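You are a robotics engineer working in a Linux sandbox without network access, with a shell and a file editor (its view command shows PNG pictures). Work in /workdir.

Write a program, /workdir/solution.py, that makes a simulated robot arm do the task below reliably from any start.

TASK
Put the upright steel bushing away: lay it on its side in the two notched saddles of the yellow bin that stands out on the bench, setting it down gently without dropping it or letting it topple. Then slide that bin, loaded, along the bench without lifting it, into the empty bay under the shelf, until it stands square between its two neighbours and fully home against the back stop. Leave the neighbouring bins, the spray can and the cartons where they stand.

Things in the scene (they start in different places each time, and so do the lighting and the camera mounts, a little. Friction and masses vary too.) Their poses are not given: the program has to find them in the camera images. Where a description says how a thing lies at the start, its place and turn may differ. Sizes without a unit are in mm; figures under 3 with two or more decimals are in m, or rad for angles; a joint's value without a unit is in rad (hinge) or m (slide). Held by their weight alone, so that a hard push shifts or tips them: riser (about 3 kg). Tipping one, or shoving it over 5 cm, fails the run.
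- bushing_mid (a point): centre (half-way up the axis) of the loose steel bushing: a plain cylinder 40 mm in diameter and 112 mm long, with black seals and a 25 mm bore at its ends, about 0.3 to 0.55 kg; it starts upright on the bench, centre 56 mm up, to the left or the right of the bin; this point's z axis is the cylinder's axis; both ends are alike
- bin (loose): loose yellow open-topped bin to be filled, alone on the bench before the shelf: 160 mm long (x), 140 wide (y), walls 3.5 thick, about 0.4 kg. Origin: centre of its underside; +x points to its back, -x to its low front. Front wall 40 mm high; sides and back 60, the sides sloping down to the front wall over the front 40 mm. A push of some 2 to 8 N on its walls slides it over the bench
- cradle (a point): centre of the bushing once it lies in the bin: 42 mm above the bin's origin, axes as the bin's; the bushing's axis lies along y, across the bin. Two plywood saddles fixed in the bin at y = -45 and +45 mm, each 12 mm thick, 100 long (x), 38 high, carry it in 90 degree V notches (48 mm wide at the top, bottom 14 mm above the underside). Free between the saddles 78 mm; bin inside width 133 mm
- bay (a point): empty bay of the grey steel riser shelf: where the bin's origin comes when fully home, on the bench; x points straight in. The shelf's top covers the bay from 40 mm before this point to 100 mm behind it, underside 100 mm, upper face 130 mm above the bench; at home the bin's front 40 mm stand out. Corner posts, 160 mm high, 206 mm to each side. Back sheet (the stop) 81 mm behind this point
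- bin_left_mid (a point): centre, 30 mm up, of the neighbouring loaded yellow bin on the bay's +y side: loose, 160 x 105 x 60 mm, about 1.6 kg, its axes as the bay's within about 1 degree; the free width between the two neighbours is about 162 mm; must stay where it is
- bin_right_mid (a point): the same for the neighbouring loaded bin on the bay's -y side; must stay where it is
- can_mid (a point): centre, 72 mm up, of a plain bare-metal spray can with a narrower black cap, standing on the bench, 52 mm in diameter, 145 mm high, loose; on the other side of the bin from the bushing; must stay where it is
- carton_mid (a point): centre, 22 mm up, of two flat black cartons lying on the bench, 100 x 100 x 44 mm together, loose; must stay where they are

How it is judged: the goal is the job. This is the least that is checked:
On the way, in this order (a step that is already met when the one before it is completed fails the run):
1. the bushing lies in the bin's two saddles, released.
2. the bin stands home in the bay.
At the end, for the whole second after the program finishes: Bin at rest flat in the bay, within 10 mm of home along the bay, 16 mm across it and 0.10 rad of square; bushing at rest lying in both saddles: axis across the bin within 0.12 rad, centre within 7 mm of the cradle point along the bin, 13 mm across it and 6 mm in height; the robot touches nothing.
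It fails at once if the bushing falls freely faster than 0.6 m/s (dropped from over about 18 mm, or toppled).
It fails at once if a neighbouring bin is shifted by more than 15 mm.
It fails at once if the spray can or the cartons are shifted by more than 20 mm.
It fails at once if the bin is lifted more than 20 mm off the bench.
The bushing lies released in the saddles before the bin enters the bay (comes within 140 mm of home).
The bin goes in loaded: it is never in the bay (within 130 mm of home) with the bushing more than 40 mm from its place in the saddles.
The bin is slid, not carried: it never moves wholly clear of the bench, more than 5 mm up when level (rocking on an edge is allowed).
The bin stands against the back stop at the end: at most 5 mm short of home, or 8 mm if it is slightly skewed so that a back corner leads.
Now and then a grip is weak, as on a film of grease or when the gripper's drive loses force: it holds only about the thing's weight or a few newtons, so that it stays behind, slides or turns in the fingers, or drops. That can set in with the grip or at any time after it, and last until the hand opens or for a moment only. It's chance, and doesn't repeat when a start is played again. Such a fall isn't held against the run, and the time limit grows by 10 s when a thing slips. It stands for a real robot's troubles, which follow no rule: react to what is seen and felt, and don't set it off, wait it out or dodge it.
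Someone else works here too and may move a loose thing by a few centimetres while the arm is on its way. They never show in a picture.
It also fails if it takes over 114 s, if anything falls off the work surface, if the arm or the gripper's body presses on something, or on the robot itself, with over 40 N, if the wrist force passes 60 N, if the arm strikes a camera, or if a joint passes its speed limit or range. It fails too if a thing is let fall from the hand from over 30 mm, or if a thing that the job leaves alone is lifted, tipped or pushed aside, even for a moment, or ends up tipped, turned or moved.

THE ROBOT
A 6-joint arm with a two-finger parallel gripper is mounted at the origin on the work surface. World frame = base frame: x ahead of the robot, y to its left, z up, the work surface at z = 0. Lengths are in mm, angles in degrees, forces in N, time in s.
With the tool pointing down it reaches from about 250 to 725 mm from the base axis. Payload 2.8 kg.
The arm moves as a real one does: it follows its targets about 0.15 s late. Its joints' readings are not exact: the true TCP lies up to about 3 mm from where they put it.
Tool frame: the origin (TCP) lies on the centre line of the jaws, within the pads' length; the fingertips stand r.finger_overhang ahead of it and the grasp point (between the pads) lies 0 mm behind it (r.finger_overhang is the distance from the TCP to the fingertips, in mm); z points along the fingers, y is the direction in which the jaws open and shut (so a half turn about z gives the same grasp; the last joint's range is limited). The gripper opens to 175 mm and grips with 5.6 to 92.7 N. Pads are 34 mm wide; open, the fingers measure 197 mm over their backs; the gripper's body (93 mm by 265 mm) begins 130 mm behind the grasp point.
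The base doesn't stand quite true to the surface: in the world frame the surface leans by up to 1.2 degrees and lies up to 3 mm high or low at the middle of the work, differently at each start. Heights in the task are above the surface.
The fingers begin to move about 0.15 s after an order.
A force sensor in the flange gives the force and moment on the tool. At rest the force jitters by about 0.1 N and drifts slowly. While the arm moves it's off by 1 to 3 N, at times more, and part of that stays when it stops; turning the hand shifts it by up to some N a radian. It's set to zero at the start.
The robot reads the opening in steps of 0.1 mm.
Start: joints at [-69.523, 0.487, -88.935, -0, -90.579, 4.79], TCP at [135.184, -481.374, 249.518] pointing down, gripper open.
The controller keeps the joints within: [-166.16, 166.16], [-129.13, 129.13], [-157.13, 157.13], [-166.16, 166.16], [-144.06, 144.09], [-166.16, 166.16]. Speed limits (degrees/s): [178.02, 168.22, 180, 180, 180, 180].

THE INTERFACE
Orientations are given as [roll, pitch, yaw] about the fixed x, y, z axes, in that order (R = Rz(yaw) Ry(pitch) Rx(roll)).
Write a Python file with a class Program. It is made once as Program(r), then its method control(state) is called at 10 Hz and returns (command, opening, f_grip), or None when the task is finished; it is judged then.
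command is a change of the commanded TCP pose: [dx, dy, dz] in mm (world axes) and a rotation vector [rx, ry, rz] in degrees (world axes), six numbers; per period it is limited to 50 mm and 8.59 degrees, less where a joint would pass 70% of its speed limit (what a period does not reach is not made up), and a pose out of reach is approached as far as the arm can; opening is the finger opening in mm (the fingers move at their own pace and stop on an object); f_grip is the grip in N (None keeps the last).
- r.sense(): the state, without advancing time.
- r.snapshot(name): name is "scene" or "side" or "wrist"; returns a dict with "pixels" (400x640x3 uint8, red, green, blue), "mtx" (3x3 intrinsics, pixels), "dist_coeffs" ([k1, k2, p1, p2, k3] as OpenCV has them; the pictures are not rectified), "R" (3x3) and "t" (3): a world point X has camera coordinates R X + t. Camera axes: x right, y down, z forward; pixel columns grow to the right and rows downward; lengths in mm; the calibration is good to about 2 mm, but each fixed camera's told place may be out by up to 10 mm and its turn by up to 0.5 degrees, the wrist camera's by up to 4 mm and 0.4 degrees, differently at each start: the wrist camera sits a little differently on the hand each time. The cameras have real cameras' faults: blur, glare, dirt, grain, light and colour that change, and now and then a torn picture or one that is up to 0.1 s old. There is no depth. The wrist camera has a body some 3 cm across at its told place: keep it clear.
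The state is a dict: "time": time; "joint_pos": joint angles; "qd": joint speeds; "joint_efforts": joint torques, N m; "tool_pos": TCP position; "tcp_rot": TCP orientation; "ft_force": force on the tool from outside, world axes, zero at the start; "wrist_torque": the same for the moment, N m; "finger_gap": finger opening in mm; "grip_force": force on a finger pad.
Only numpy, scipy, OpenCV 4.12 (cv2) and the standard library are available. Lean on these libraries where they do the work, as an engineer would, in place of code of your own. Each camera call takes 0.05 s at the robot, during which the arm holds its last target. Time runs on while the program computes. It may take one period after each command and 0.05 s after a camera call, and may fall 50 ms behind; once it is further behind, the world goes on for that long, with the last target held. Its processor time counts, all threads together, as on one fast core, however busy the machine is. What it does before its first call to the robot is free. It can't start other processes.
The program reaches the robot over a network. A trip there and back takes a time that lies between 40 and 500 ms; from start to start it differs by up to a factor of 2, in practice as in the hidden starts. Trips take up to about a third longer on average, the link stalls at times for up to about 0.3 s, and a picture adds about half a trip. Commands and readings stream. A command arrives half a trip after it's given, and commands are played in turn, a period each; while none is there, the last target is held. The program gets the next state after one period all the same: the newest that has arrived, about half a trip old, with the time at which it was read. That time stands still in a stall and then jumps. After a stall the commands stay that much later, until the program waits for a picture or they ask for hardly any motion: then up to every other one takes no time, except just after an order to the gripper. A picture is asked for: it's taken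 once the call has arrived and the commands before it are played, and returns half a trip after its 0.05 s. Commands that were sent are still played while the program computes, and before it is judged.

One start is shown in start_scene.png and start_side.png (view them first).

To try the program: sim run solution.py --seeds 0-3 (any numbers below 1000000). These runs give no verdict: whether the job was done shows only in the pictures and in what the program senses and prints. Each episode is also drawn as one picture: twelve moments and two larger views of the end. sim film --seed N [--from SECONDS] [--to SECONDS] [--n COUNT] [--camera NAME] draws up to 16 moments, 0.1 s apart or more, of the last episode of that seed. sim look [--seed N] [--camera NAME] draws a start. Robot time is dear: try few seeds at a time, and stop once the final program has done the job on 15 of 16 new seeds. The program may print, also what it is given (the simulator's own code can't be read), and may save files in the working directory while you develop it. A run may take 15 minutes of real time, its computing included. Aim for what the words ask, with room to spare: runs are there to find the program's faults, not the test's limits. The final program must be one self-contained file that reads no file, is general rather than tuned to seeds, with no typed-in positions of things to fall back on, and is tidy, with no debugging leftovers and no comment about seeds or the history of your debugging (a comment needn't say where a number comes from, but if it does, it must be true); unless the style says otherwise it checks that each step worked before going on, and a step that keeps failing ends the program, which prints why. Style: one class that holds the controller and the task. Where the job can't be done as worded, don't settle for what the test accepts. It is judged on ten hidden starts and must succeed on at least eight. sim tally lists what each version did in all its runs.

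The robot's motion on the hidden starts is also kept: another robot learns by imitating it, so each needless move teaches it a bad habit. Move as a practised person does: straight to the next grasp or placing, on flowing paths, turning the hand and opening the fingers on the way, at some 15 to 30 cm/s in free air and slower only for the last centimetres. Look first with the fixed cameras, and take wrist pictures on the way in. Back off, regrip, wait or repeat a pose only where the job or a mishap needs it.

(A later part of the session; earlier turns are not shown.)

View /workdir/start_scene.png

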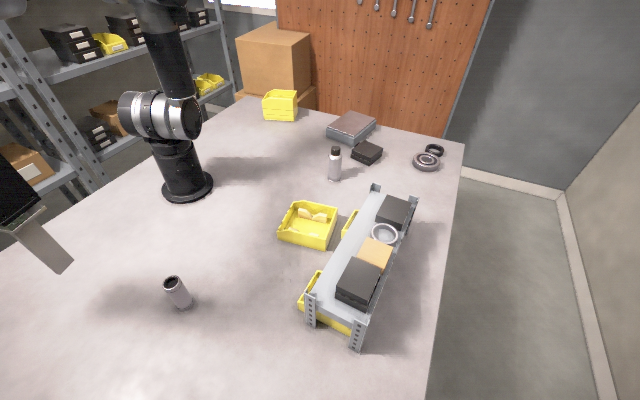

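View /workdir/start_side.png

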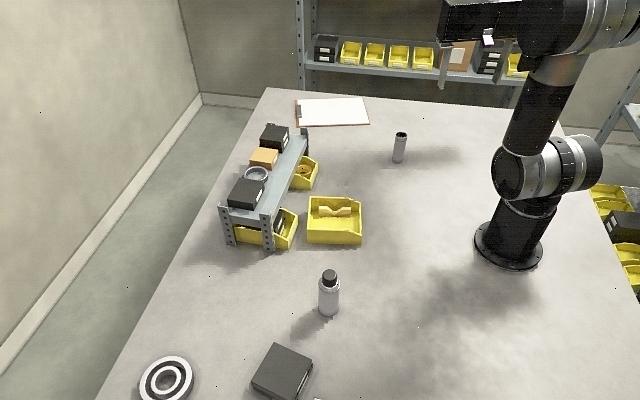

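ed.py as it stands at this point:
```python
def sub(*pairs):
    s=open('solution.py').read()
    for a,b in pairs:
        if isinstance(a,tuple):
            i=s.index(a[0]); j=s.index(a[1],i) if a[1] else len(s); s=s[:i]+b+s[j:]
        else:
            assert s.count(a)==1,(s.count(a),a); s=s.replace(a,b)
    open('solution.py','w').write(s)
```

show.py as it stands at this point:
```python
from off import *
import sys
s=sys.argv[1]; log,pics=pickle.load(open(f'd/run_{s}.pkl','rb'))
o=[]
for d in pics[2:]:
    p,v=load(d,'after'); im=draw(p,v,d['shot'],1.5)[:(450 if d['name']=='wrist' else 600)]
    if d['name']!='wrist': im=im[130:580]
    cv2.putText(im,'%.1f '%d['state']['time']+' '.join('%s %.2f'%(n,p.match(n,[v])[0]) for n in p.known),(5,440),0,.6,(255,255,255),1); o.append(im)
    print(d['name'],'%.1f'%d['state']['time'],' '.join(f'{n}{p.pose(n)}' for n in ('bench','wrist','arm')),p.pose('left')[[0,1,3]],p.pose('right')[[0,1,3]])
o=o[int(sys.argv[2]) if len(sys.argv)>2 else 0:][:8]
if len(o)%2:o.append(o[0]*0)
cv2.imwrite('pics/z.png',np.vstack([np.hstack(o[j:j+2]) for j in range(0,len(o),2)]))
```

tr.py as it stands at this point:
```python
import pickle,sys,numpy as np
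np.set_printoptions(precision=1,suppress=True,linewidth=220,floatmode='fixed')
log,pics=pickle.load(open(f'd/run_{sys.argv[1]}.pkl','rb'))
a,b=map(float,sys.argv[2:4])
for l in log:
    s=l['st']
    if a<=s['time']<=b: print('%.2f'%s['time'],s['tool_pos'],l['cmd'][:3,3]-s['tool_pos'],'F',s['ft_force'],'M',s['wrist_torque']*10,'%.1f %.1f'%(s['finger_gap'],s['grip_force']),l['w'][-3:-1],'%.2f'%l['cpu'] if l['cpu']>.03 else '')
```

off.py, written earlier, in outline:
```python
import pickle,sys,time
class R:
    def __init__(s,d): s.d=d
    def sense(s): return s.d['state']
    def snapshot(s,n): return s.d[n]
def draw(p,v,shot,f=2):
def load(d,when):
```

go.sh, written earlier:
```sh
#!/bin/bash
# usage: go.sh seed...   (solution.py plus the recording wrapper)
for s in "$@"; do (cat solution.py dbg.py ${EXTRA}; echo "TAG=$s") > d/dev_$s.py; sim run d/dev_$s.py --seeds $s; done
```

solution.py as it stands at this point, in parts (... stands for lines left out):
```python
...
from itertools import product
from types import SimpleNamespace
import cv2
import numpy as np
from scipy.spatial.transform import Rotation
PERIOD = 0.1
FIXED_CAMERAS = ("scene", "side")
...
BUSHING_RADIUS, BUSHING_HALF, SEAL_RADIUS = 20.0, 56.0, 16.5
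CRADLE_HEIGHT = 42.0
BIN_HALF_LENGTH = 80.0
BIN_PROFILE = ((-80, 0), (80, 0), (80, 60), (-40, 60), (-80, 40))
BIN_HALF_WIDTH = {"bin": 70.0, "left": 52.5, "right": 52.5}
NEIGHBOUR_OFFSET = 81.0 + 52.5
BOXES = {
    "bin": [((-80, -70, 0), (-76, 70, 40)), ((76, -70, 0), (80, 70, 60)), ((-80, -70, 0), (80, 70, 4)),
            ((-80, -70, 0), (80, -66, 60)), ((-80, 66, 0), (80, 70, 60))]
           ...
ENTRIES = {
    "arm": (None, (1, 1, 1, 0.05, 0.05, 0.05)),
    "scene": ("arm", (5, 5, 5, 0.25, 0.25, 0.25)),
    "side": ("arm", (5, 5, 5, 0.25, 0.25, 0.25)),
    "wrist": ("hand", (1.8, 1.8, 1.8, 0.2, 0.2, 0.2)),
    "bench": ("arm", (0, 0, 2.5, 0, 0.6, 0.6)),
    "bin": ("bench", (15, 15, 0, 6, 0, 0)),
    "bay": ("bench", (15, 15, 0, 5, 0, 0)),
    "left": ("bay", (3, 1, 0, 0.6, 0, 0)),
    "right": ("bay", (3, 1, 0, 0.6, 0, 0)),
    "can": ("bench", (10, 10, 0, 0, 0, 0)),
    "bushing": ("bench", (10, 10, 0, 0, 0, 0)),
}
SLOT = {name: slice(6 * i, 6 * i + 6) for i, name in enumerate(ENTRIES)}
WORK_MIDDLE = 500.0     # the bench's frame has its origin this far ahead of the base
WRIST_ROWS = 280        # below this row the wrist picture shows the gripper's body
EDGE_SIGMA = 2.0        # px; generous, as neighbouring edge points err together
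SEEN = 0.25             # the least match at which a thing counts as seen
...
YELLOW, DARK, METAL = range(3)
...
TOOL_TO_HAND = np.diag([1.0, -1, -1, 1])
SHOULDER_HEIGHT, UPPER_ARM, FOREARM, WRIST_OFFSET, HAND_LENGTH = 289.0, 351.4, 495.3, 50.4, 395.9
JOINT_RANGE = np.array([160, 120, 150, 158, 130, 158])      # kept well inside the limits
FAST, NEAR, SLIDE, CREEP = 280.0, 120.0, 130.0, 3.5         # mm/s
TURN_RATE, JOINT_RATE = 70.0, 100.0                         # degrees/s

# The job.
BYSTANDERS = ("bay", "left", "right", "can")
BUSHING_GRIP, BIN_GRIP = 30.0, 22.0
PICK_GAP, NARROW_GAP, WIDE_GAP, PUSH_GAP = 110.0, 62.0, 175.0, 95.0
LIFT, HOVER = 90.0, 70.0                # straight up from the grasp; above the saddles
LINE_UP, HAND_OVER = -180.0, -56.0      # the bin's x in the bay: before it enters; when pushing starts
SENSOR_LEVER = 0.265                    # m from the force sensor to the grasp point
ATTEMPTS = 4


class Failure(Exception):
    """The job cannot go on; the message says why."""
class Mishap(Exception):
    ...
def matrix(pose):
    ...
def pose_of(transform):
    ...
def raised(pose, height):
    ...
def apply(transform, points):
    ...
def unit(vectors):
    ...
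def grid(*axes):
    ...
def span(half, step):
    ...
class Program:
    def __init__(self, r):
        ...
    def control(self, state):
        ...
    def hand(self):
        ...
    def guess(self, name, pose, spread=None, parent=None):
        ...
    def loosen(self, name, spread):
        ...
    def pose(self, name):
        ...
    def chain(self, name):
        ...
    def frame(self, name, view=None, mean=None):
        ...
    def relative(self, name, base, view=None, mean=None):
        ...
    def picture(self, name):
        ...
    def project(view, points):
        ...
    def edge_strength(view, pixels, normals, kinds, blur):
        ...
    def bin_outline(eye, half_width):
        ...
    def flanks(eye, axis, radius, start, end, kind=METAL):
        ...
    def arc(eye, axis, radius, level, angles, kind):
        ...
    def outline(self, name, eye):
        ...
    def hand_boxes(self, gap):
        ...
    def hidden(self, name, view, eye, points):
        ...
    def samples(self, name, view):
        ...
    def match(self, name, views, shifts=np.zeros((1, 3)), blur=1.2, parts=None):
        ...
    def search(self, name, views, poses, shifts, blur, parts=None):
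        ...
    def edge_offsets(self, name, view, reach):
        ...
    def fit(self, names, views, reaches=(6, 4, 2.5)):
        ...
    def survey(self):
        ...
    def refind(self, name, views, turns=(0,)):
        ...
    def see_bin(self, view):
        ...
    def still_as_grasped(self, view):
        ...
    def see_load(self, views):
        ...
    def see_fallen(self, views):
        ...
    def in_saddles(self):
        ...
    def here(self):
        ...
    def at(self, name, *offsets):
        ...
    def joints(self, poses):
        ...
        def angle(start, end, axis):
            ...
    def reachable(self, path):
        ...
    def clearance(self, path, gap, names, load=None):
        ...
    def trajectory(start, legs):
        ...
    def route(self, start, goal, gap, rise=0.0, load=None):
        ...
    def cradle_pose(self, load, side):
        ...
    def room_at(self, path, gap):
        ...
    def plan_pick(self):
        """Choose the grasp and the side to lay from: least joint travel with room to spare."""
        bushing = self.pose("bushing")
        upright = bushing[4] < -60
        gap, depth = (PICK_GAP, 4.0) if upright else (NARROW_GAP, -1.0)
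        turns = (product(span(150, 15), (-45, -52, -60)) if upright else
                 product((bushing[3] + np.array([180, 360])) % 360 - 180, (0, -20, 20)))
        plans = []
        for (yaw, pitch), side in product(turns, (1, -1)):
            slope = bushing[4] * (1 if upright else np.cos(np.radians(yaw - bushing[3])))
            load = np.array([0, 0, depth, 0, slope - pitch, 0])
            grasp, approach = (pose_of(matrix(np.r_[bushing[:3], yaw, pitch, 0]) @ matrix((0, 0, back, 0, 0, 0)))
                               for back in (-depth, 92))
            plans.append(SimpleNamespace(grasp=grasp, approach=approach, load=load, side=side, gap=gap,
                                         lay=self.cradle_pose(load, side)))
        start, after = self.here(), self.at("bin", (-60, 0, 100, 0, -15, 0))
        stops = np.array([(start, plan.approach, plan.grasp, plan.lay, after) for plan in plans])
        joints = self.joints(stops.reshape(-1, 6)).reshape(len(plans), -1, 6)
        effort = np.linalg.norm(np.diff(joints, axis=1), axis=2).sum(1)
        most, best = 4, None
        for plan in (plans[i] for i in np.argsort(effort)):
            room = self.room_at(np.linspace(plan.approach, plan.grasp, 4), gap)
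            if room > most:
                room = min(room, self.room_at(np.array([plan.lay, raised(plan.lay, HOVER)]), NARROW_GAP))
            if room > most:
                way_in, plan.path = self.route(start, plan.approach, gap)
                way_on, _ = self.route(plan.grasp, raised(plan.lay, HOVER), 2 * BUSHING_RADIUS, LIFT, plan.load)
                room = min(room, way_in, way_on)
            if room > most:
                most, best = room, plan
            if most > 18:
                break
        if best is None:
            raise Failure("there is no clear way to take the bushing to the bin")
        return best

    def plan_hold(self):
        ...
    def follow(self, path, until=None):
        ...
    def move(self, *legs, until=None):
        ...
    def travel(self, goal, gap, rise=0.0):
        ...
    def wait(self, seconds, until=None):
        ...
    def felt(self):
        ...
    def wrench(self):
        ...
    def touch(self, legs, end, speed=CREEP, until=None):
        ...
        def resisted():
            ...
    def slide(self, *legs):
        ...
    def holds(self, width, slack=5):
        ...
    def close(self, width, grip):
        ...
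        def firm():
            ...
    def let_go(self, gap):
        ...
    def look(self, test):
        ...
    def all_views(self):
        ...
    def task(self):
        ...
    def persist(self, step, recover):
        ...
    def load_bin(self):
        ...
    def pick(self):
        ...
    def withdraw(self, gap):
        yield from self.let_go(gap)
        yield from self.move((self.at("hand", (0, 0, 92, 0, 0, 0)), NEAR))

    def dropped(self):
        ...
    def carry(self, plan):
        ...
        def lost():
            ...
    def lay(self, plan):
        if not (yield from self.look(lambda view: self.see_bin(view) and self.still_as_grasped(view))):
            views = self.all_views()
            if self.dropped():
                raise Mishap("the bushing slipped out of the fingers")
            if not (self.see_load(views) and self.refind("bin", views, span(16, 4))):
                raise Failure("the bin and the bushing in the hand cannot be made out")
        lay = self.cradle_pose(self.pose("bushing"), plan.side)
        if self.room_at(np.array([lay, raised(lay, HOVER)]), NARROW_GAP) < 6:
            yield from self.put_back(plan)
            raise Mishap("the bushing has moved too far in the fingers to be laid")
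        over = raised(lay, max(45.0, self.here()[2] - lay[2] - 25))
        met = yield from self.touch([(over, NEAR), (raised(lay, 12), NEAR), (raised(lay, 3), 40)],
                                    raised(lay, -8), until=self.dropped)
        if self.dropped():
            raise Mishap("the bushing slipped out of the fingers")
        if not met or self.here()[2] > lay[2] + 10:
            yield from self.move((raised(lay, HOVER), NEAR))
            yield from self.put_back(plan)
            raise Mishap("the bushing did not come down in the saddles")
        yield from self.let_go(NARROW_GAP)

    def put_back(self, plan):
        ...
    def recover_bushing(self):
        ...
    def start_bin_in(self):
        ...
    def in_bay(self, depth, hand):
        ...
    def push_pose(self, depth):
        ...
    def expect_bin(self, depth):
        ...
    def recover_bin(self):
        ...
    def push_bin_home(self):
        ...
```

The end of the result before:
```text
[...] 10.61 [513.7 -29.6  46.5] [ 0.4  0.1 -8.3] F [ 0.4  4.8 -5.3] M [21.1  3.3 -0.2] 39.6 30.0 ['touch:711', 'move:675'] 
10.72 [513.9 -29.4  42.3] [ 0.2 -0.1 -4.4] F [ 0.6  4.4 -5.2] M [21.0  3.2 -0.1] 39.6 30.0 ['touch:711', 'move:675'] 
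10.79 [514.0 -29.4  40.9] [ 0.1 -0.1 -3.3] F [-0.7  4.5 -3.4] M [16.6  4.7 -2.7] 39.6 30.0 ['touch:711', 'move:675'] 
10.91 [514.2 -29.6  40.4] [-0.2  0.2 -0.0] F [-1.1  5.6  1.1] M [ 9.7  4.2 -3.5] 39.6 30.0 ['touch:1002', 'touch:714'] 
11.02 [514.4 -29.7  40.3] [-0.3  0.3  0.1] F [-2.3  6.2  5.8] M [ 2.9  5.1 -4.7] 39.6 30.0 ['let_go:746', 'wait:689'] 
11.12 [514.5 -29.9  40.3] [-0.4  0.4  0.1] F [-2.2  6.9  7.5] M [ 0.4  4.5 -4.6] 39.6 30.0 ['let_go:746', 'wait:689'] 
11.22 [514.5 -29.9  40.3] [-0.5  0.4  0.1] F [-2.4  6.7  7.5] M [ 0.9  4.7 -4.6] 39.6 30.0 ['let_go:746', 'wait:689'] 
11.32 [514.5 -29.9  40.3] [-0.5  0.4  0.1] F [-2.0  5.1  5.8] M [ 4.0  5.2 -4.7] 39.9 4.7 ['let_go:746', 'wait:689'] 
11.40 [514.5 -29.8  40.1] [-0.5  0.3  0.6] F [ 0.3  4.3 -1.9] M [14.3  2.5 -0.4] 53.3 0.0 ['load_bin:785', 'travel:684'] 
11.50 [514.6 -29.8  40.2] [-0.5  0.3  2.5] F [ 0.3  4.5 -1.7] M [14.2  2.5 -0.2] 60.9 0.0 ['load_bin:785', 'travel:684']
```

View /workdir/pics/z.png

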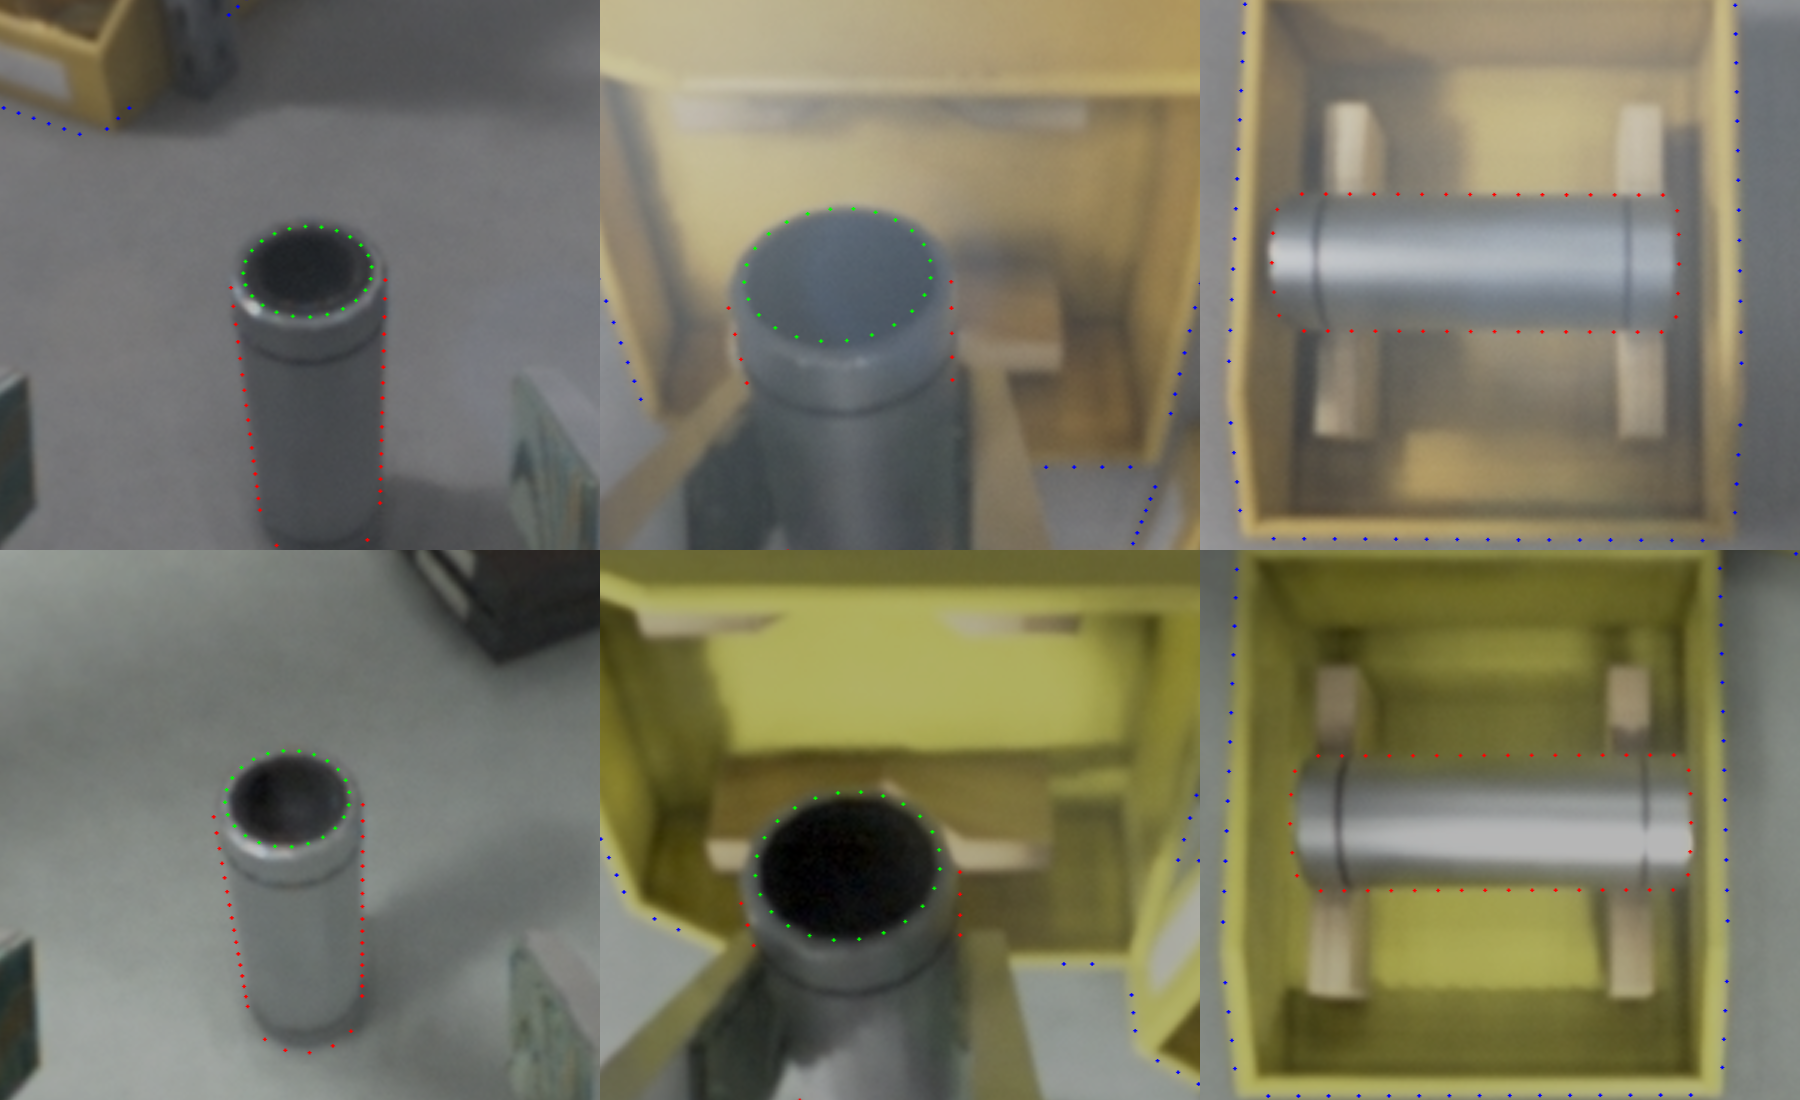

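```bash
cd /workdir; python3 - <<'E'
from ed import sub
sub(("for back in (-depth, 92))","for back in (-depth, STAND_OFF))"),("(0, 0, 92, 0, 0, 0)","(0, 0, STAND_OFF, 0, 0, 0)"),
("LINE_UP, HAND_OVER =","STAND_OFF = 84.0                        # along the fingers, from the last picture to the grasp\nLINE_UP, HAND_OVER ="),
("raised(lay, -8)","raised(lay, -11)"))
E
cat > inj.py <<'E'
_P=Program
class Program(_P):
    n=0; done=False; k=0; picks=0
    def pick(s):
        s.picks+=1
        return (yield from _P.pick(s))
    def close(s,w,g):
        if MODE=='slid' and w==40 and s.picks==1:
            yield from s.move((raised(s.here(),ARG),60))
        return (yield from _P.close(s,w,g))
    def control(s,st):
        w=' '.join(s.log[-1]['w']) if s.log else ''
        key={'drop':'carry','stay':'carry','bin':'slide','slid':'zzz'}[MODE]
        act=False
        if key in w and not s.done:
            s.n+=1
        if MODE=='drop': act=ARG<=s.n and s.k<3 
        if MODE=='stay':
            act=s.n>0 and not s.done
            if 'let_go' in w and s.n: s.done=True; act=False
        if MODE=='bin':
            if 'let_go' in w and s.n: s.done=True
            act=s.n>=ARG and not s.done
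        o=_P.control(s,st)
        if o and act:
            s.k+=1
            return o[0],{'drop':46,'stay':41,'bin':142}[MODE],o[2]
        return o
E
inj(){ (cat inj.py; echo "MODE='$2';ARG=$3") > d/x.py; echo "== $2 $3"; EXTRA=d/x.py ./go.sh $1 | grep -v "^1 run"; }; declare -f inj > inj.sh
inj 4 stay 0; inj 7 drop 7; inj 12 slid 24; inj 10 bin 1
```

```text
== stay 0
seed 4: ran (33.38 s, 1.12 s of it while the program computed)
  peaks (forces smoothed over 0.04 s; joint_speed as a share of its limit): {'wrist_N': 10.27, 'joint_speed': 0.47}
  printed:
      look 4.0 True bin 0.00 bushing 0.79 bin [-231.1  -26.     1.1] bu bench [  12.  -320.5   56.     0.   -90. ]
    8.2 s: the bushing stayed behind; trying again
      look 8.7 True bin 0.00 bushing 0.76 bin [-231.1  -26.     1.1] bu bench [  12.  -320.4   56.     0.   -90. ]
      look 10.2 True bin 0.00 bushing 0.78 bin [-231.1  -26.     1.1] bu bench [  11.9 -320.4   56.     0.   -90. ]
      look 15.1 True bin 0.86 bushing 0.94 bin [-228.4  -26.8    1. ] bu hand [ -0.9  -0.    3.1   0.  -44.8]
      touch True 3.0 past brink t=17.6
      look 21.6 True bin 0.86 bushing 0.76 bin [-228.2  -27.4    1.3] bu bin [ 0.  -0.8 42.  90.   0. ]
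      look 24.6 True bin 0.88 bushing 0.76 bin [-185.6   -1.5    0.2] bu bin [ 0.  -0.9 41.9 90.   0. ]
      touch True 3.5 past brink t=31.0
    Done: the loaded bin stands home in its bay.
seed 4 drawn, picture: /workdir/pics/film_33_4.png
== drop 7
seed 7: ran (15.14 s, 3.11 s of it while the program computed)
  peaks (forces smoothed over 0.04 s; joint_speed as a share of its limit): {'wrist_N': 5.34, 'joint_speed': 0.4}
  printed:
      look 5.2 True bin 0.00 bushing 0.84 bin [-215.1   -1.7    4.7] bu bench [ 63.4 245.3  56.    0.  -90. ]
    8.2 s: the bushing slipped out of the fingers; trying again
    Stopped: there is no clear way to take the bushing to the bin
seed 7 drawn, picture: /workdir/pics/film_34_7.png
== slid 24
seed 12: ran (32.62 s, 1.21 s of it while the program computed)
  peaks (forces smoothed over 0.04 s; joint_speed as a share of its limit): {'wrist_N': 15.68, 'joint_speed': 0.4}
  printed:
      look 4.9 True bin 0.00 bushing 0.68 bin [-217.5  -93.4    2.5] bu bench [-100.9  239.1   56.     0.   -90. ]
    8.8 s: the bushing stayed behind; trying again
      look 9.1 True bin 0.00 bushing 0.81 bin [-217.5  -93.4    2.5] bu bench [-101.   239.1   56.     0.   -90. ]
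      look 10.3 True bin 0.00 bushing 0.69 bin [-217.5  -93.4    2.5] bu bench [-101.   239.2   56.     0.   -90. ]
      look 14.9 True bin 0.81 bushing 0.88 bin [-216.8  -93.5    2.2] bu hand [  0.3   0.    4.1   0.  -44.9]
      touch True 3.8 past brink t=17.6
      look 21.3 True bin 0.93 bushing 0.84 bin [-215.9  -93.9    2.2] bu bin [-0.1  1.2 42.  90.   0. ]
      look 24.4 True bin 0.92 bushing 0.89 bin [-180.9   -4.4    0.1] bu bin [-0.2  1.3 41.9 90.   0. ]
      touch True 3.5 past brink t=30.4
    Done: the loaded bin stands home in its bay.
seed 12 drawn, picture: /workdir/pics/film_35_12.png
== bin 1
seed 10: ran (38.99 s, 2.0 s of it while the program computed)
  peaks (forces smoothed over 0.04 s; joint_speed as a share of its limit): {'wrist_N': 13.92, 'joint_speed': 0.39}
  printed:
      look 5.1 True bin 0.00 bushing 0.87 bin [-198.1   46.4   16.8] bu bench [-116.2  231.9   56.     0.   -90. ]
      look 10.0 True bin 0.86 bushing 0.96 bin [-195.6   47.7   16.1] bu hand [ -0.6   0.1   4.4   0.  -45.1]
      touch True 3.8 past brink t=12.8
      look 16.6 True bin 0.90 bushing 0.72 bin [-194.6   47.2   16. ] bu bin [-0.   1.7 42.  90.   0. ]
      look 19.4 True bin 0.84 bushing 0.79 bin [-178.4    5.8    4.6] bu bin [-0.1  2.  41.9 90.   0. ]
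    23.8 s: the bin stayed behind, between the fingers; trying again
      look 28.0 True bin 0.88 bushing 0.73 bin [-132.7   -1.6   -1.2] bu bin [-0.1  2.2 41.9 90.   0. ]
      look 30.6 True bin 0.83 bushing 0.67 bin [-132.1    0.2    0.5] bu bin [-0.1  2.3 41.9 90.1  0. ]
      touch True 4.6 past brink t=36.6
    Done: the loaded bin stands home in its bay.
seed 10 drawn, picture: /workdir/pics/film_36_10.png
```

View /workdir/pics/film_34_7.png

```bash
cd /workdir; python3 show.py 7; python3 tr.py 12 5.5 8.5; cp d/run_7.pkl d/run_drop7.pkl; python3 -c "
from off import *
log,pics=pickle.load(open('d/run_7.pkl','rb')); p,v=load(pics[-1],'after'); print(p.pose('bushing'),p.pose('bay'),p.here())"
```

View /workdir/pics/z.png

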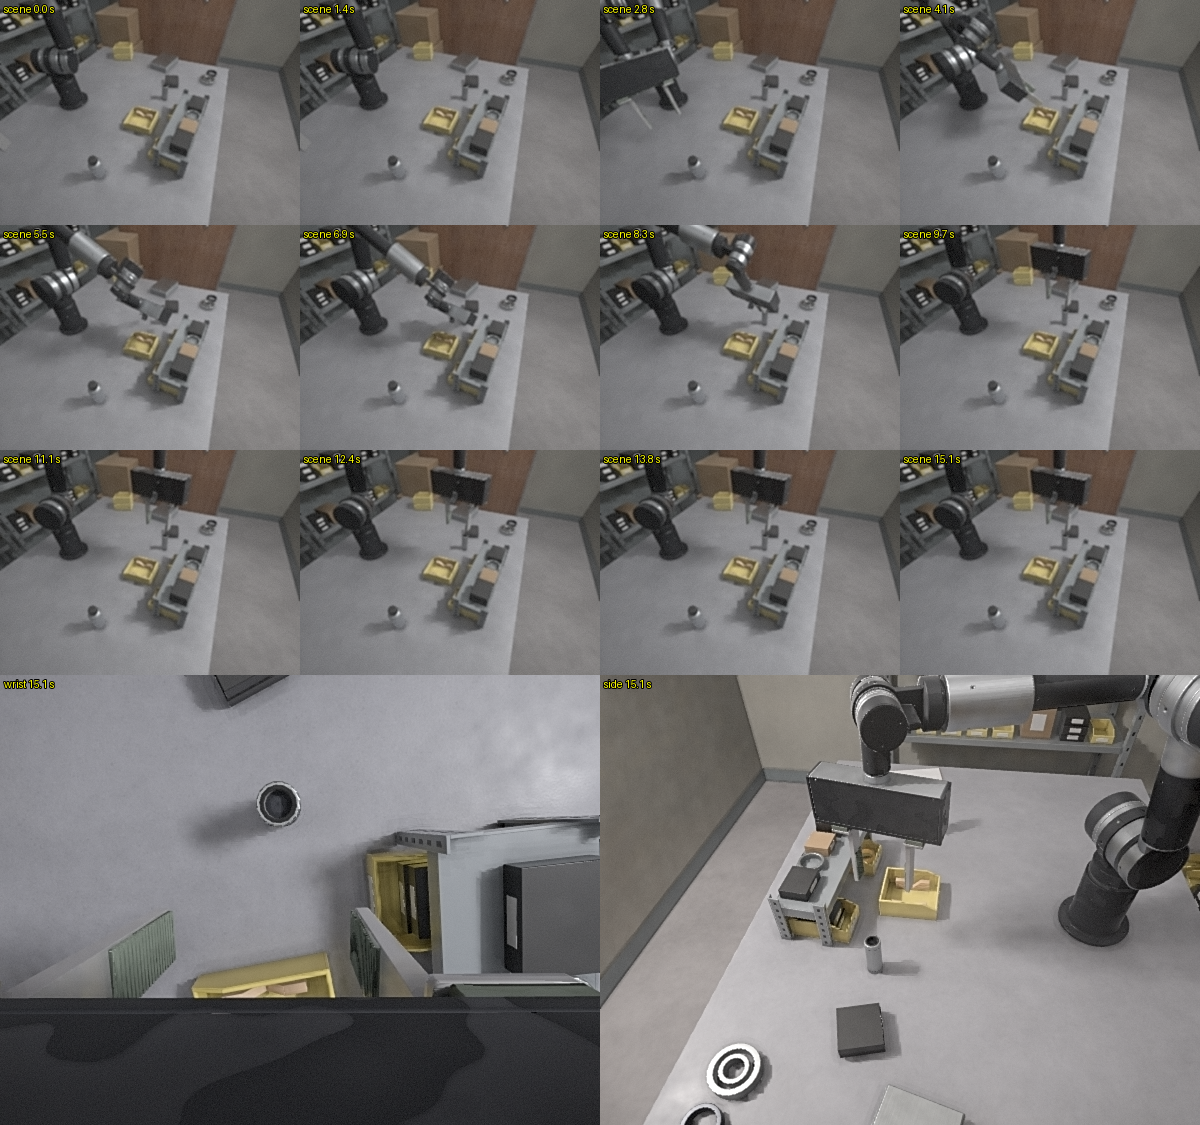

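```text
wrist 5.2 bench[500.    0.   -0.9  -0.   -0.4   0.7] wrist[-0.2 -0.2 -0.4 -0.  -0.   0. ] arm[ 0.1 -0.  -0.2 -0.   0.  -0. ] [  0.1 133.6   0. ] [   0.  -133.6   -0. ]
scene 10.5 bench[500.    0.    0.8   0.   -0.4   0.7] wrist[-0.1 -0.6 -0.5  0.   0.   0.1] arm[-0.  -0.5  0.4 -0.  -0.  -0. ] [  0.  133.7   0. ] [   0.1 -133.7   -0. ]
side 10.9 bench[500.    0.    0.8   0.   -0.4   0.7] wrist[-0.1 -0.6 -0.5  0.   0.   0.1] arm[-0.  -0.5  0.4 -0.  -0.  -0. ] [  0.  133.7   0. ] [   0.1 -133.7   -0. ]
wrist 11.2 bench[500.    0.    0.8   0.   -0.4   0.7] wrist[-0.1 -0.6 -0.5  0.   0.   0.1] arm[-0.  -0.5  0.4 -0.  -0.  -0. ] [  0.  133.7   0. ] [   0.1 -133.7   -0. ]
5.57 [404.6 215.4  78.8] [ -6.7  26.0 -28.0] F [ 1.3  1.5 -0.1] M [-13.9  -2.5   0.2] 110.0 0.0 ['pick:805', 'move:676'] 
5.67 [401.8 225.1  68.8] [ -4.1  17.2 -18.9] F [ 1.6  0.5 -0.9] M [-14.1  -2.6   0.2] 110.0 0.0 ['pick:805', 'move:676'] 
5.76 [399.9 232.4  61.0] [ -2.2   9.9 -10.2] F [ 1.7  0.9 -0.4] M [-14.0  -2.8   0.2] 110.0 0.0 ['close:1018', 'move:676'] 
5.86 [398.3 238.1  54.7] [-0.6  4.2 -1.0] F [1.8 0.7 0.1] M [-14.0  -2.5   0.4] 110.0 0.0 ['close:1018', 'move:676'] 
5.96 [397.6 241.1  51.5] [0.0 1.2 7.4] F [1.6 1.1 0.0] M [-14.3  -2.4   0.3] 110.0 0.0 ['close:1018', 'move:676'] 
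6.05 [397.6 241.9  50.7] [-0.1  0.5 14.2] F [2.0 1.1 0.5] M [-14.0  -2.6   0.1] 110.0 0.0 ['close:1018', 'move:676'] 
6.15 [397.7 242.0  50.8] [-0.1  0.4 19.3] F [1.7 0.3 0.2] M [-14.5  -2.4   0.4] 110.0 0.0 ['close:1018', 'move:676'] 
6.27 [398.2 242.1  53.5] [-0.7  0.3 19.6] F [ 1.7  0.9 -0.7] M [-14.4  -3.1  -0.1] 110.0 0.0 ['close:1018', 'move:676'] 
6.36 [397.4 242.8  58.9] [ 0.1 -0.4 15.0] F [ 2.2  0.6 -0.5] M [-14.0  -2.7   0.2] 110.0 0.0 ['close:1018', 'move:676'] 
6.46 [396.8 242.8  64.9] [ 0.7 -0.4  9.0] F [ 1.9  0.6 -0.6] M [-14.0  -2.5   0.4] 110.0 0.0 ['close:742', 'wait:690'] 
6.57 [397.4 242.7  70.5] [ 0.1 -0.3  3.4] F [1.2 0.6 0.0] M [-13.7  -2.8   0.1] 110.0 0.0 ['close:742', 'wait:690'] 
6.65 [397.6 242.6  73.0] [-0.1 -0.2  0.9] F [1.7 0.6 0.5] M [-13.7  -2.8   0.0] 110.0 0.0 ['close:742', 'wait:690'] 
6.77 [397.5 242.5  74.0] [-0.0 -0.1 -0.0] F [1.9 0.9 0.3] M [-14.0  -2.7   0.2] 109.7 0.0 ['close:742', 'wait:690'] 
6.87 [397.4 242.4  74.0] [ 0.1 -0.0 -0.1] F [ 1.7  0.7 -0.1] M [-14.1  -2.7   0.4] 92.5 0.0 ['close:742', 'wait:690'] 
6.97 [397.4 242.4  74.1] [ 0.1  0.0 -0.1] F [2.0 1.0 0.1] M [-14.2  -2.5   0.3] 68.1 0.0 ['close:742', 'wait:690'] 
7.06 [397.4 242.4  74.1] [ 0.1  0.0 -0.2] F [ 2.0  0.9 -0.1] M [-14.2  -2.5   0.2] 45.1 0.0 ['close:742', 'wait:690'] 
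7.16 [397.4 242.3  74.1] [0.1 0.1 0.2] F [ 2.1  0.8 -0.9] M [-15.8  -2.7   0.1] 39.6 30.0 ['load_bin:781', 'carry:833'] 
7.27 [397.4 242.3  74.1] [0.1 0.1 2.2] F [ 2.0  0.9 -0.8] M [-15.2  -2.8   0.1] 39.6 30.0 ['load_bin:781', 'carry:833'] 
7.37 [397.4 242.3  74.1] [0.1 0.1 2.2] F [ 2.0  1.0 -0.8] M [-15.4  -2.8  -0.1] 39.6 30.0 ['let_go:747', 'wait:690'] 
7.47 [397.4 242.3  74.1] [0.1 0.1 2.2] F [ 2.2  0.8 -2.1] M [-17.2  -3.5  -0.2] 39.6 30.0 ['let_go:747', 'wait:690'] 
7.57 [397.3 242.0  74.6] [0.2 0.4 1.7] F [ 2.0  0.5 -3.9] M [-21.1  -4.3   0.4] 39.6 30.0 ['let_go:747', 'wait:690'] 
7.67 [397.4 242.1  75.9] [0.1 0.3 0.4] F [ 1.5  0.5 -3.4] M [-20.0  -4.4   0.1] 39.9 4.8 ['let_go:747', 'wait:690'] 
7.76 [397.4 242.2  76.7] [ 0.3 -0.9  0.7] F [1.6 0.8 0.0] M [-13.8  -2.9   0.1] 55.2 0.0 ['withdraw:813', 'move:676'] 
7.86 [397.5 242.2  76.8] [ 1.3 -5.0  4.9] F [ 1.8  0.7 -0.1] M [-13.9  -2.8   0.2] 79.3 0.0 ['withdraw:813', 'move:676'] 
7.96 [397.5 242.2  76.8] [  3.1 -12.0  12.3] F [ 1.5  0.7 -0.4] M [-14.0  -2.9   0.2] 103.1 0.0 ['withdraw:813', 'move:676'] 
8.04 [397.4 242.2  76.9] [  5.3 -20.1  20.8] F [ 1.5  1.0 -0.5] M [-14.2  -2.8   0.2] 108.7 0.0 ['withdraw:813', 'move:676'] 
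8.16 [396.9 241.8  79.0] [  8.0 -27.9  27.2] F [ 1.2  1.9 -1.0] M [-13.6  -2.7   0.3] 109.8 0.0 ['withdraw:813', 'move:676'] 
8.27 [398.1 236.8  84.3] [  8.9 -31.0  30.5] F [ 2.0  1.4 -0.9] M [-14.0  -2.7   0.0] 110.0 0.0 ['withdraw:813', 'move:676'] 
8.37 [400.6 229.1  91.8] [  8.5 -31.5  31.5] F [ 1.8  0.9 -0.6] M [-14.0  -3.0   0.1] 110.0 0.0 ['withdraw:813', 'move:676'] 
8.46 [403.1 221.2  99.6] [  7.8 -30.7  31.1] F [ 1.8  1.3 -0.3] M [-14.2  -2.8   0.0] 110.0 0.0 ['withdraw:813', 'move:676'] 
[  -1.6  -39.5   50.5 -164.6  -17.5    0. ] [222.7 -14.8   0.   -3.1   0.    0. ] [ 44.8 161.3 237.5  80.7   0.    0. ]
```

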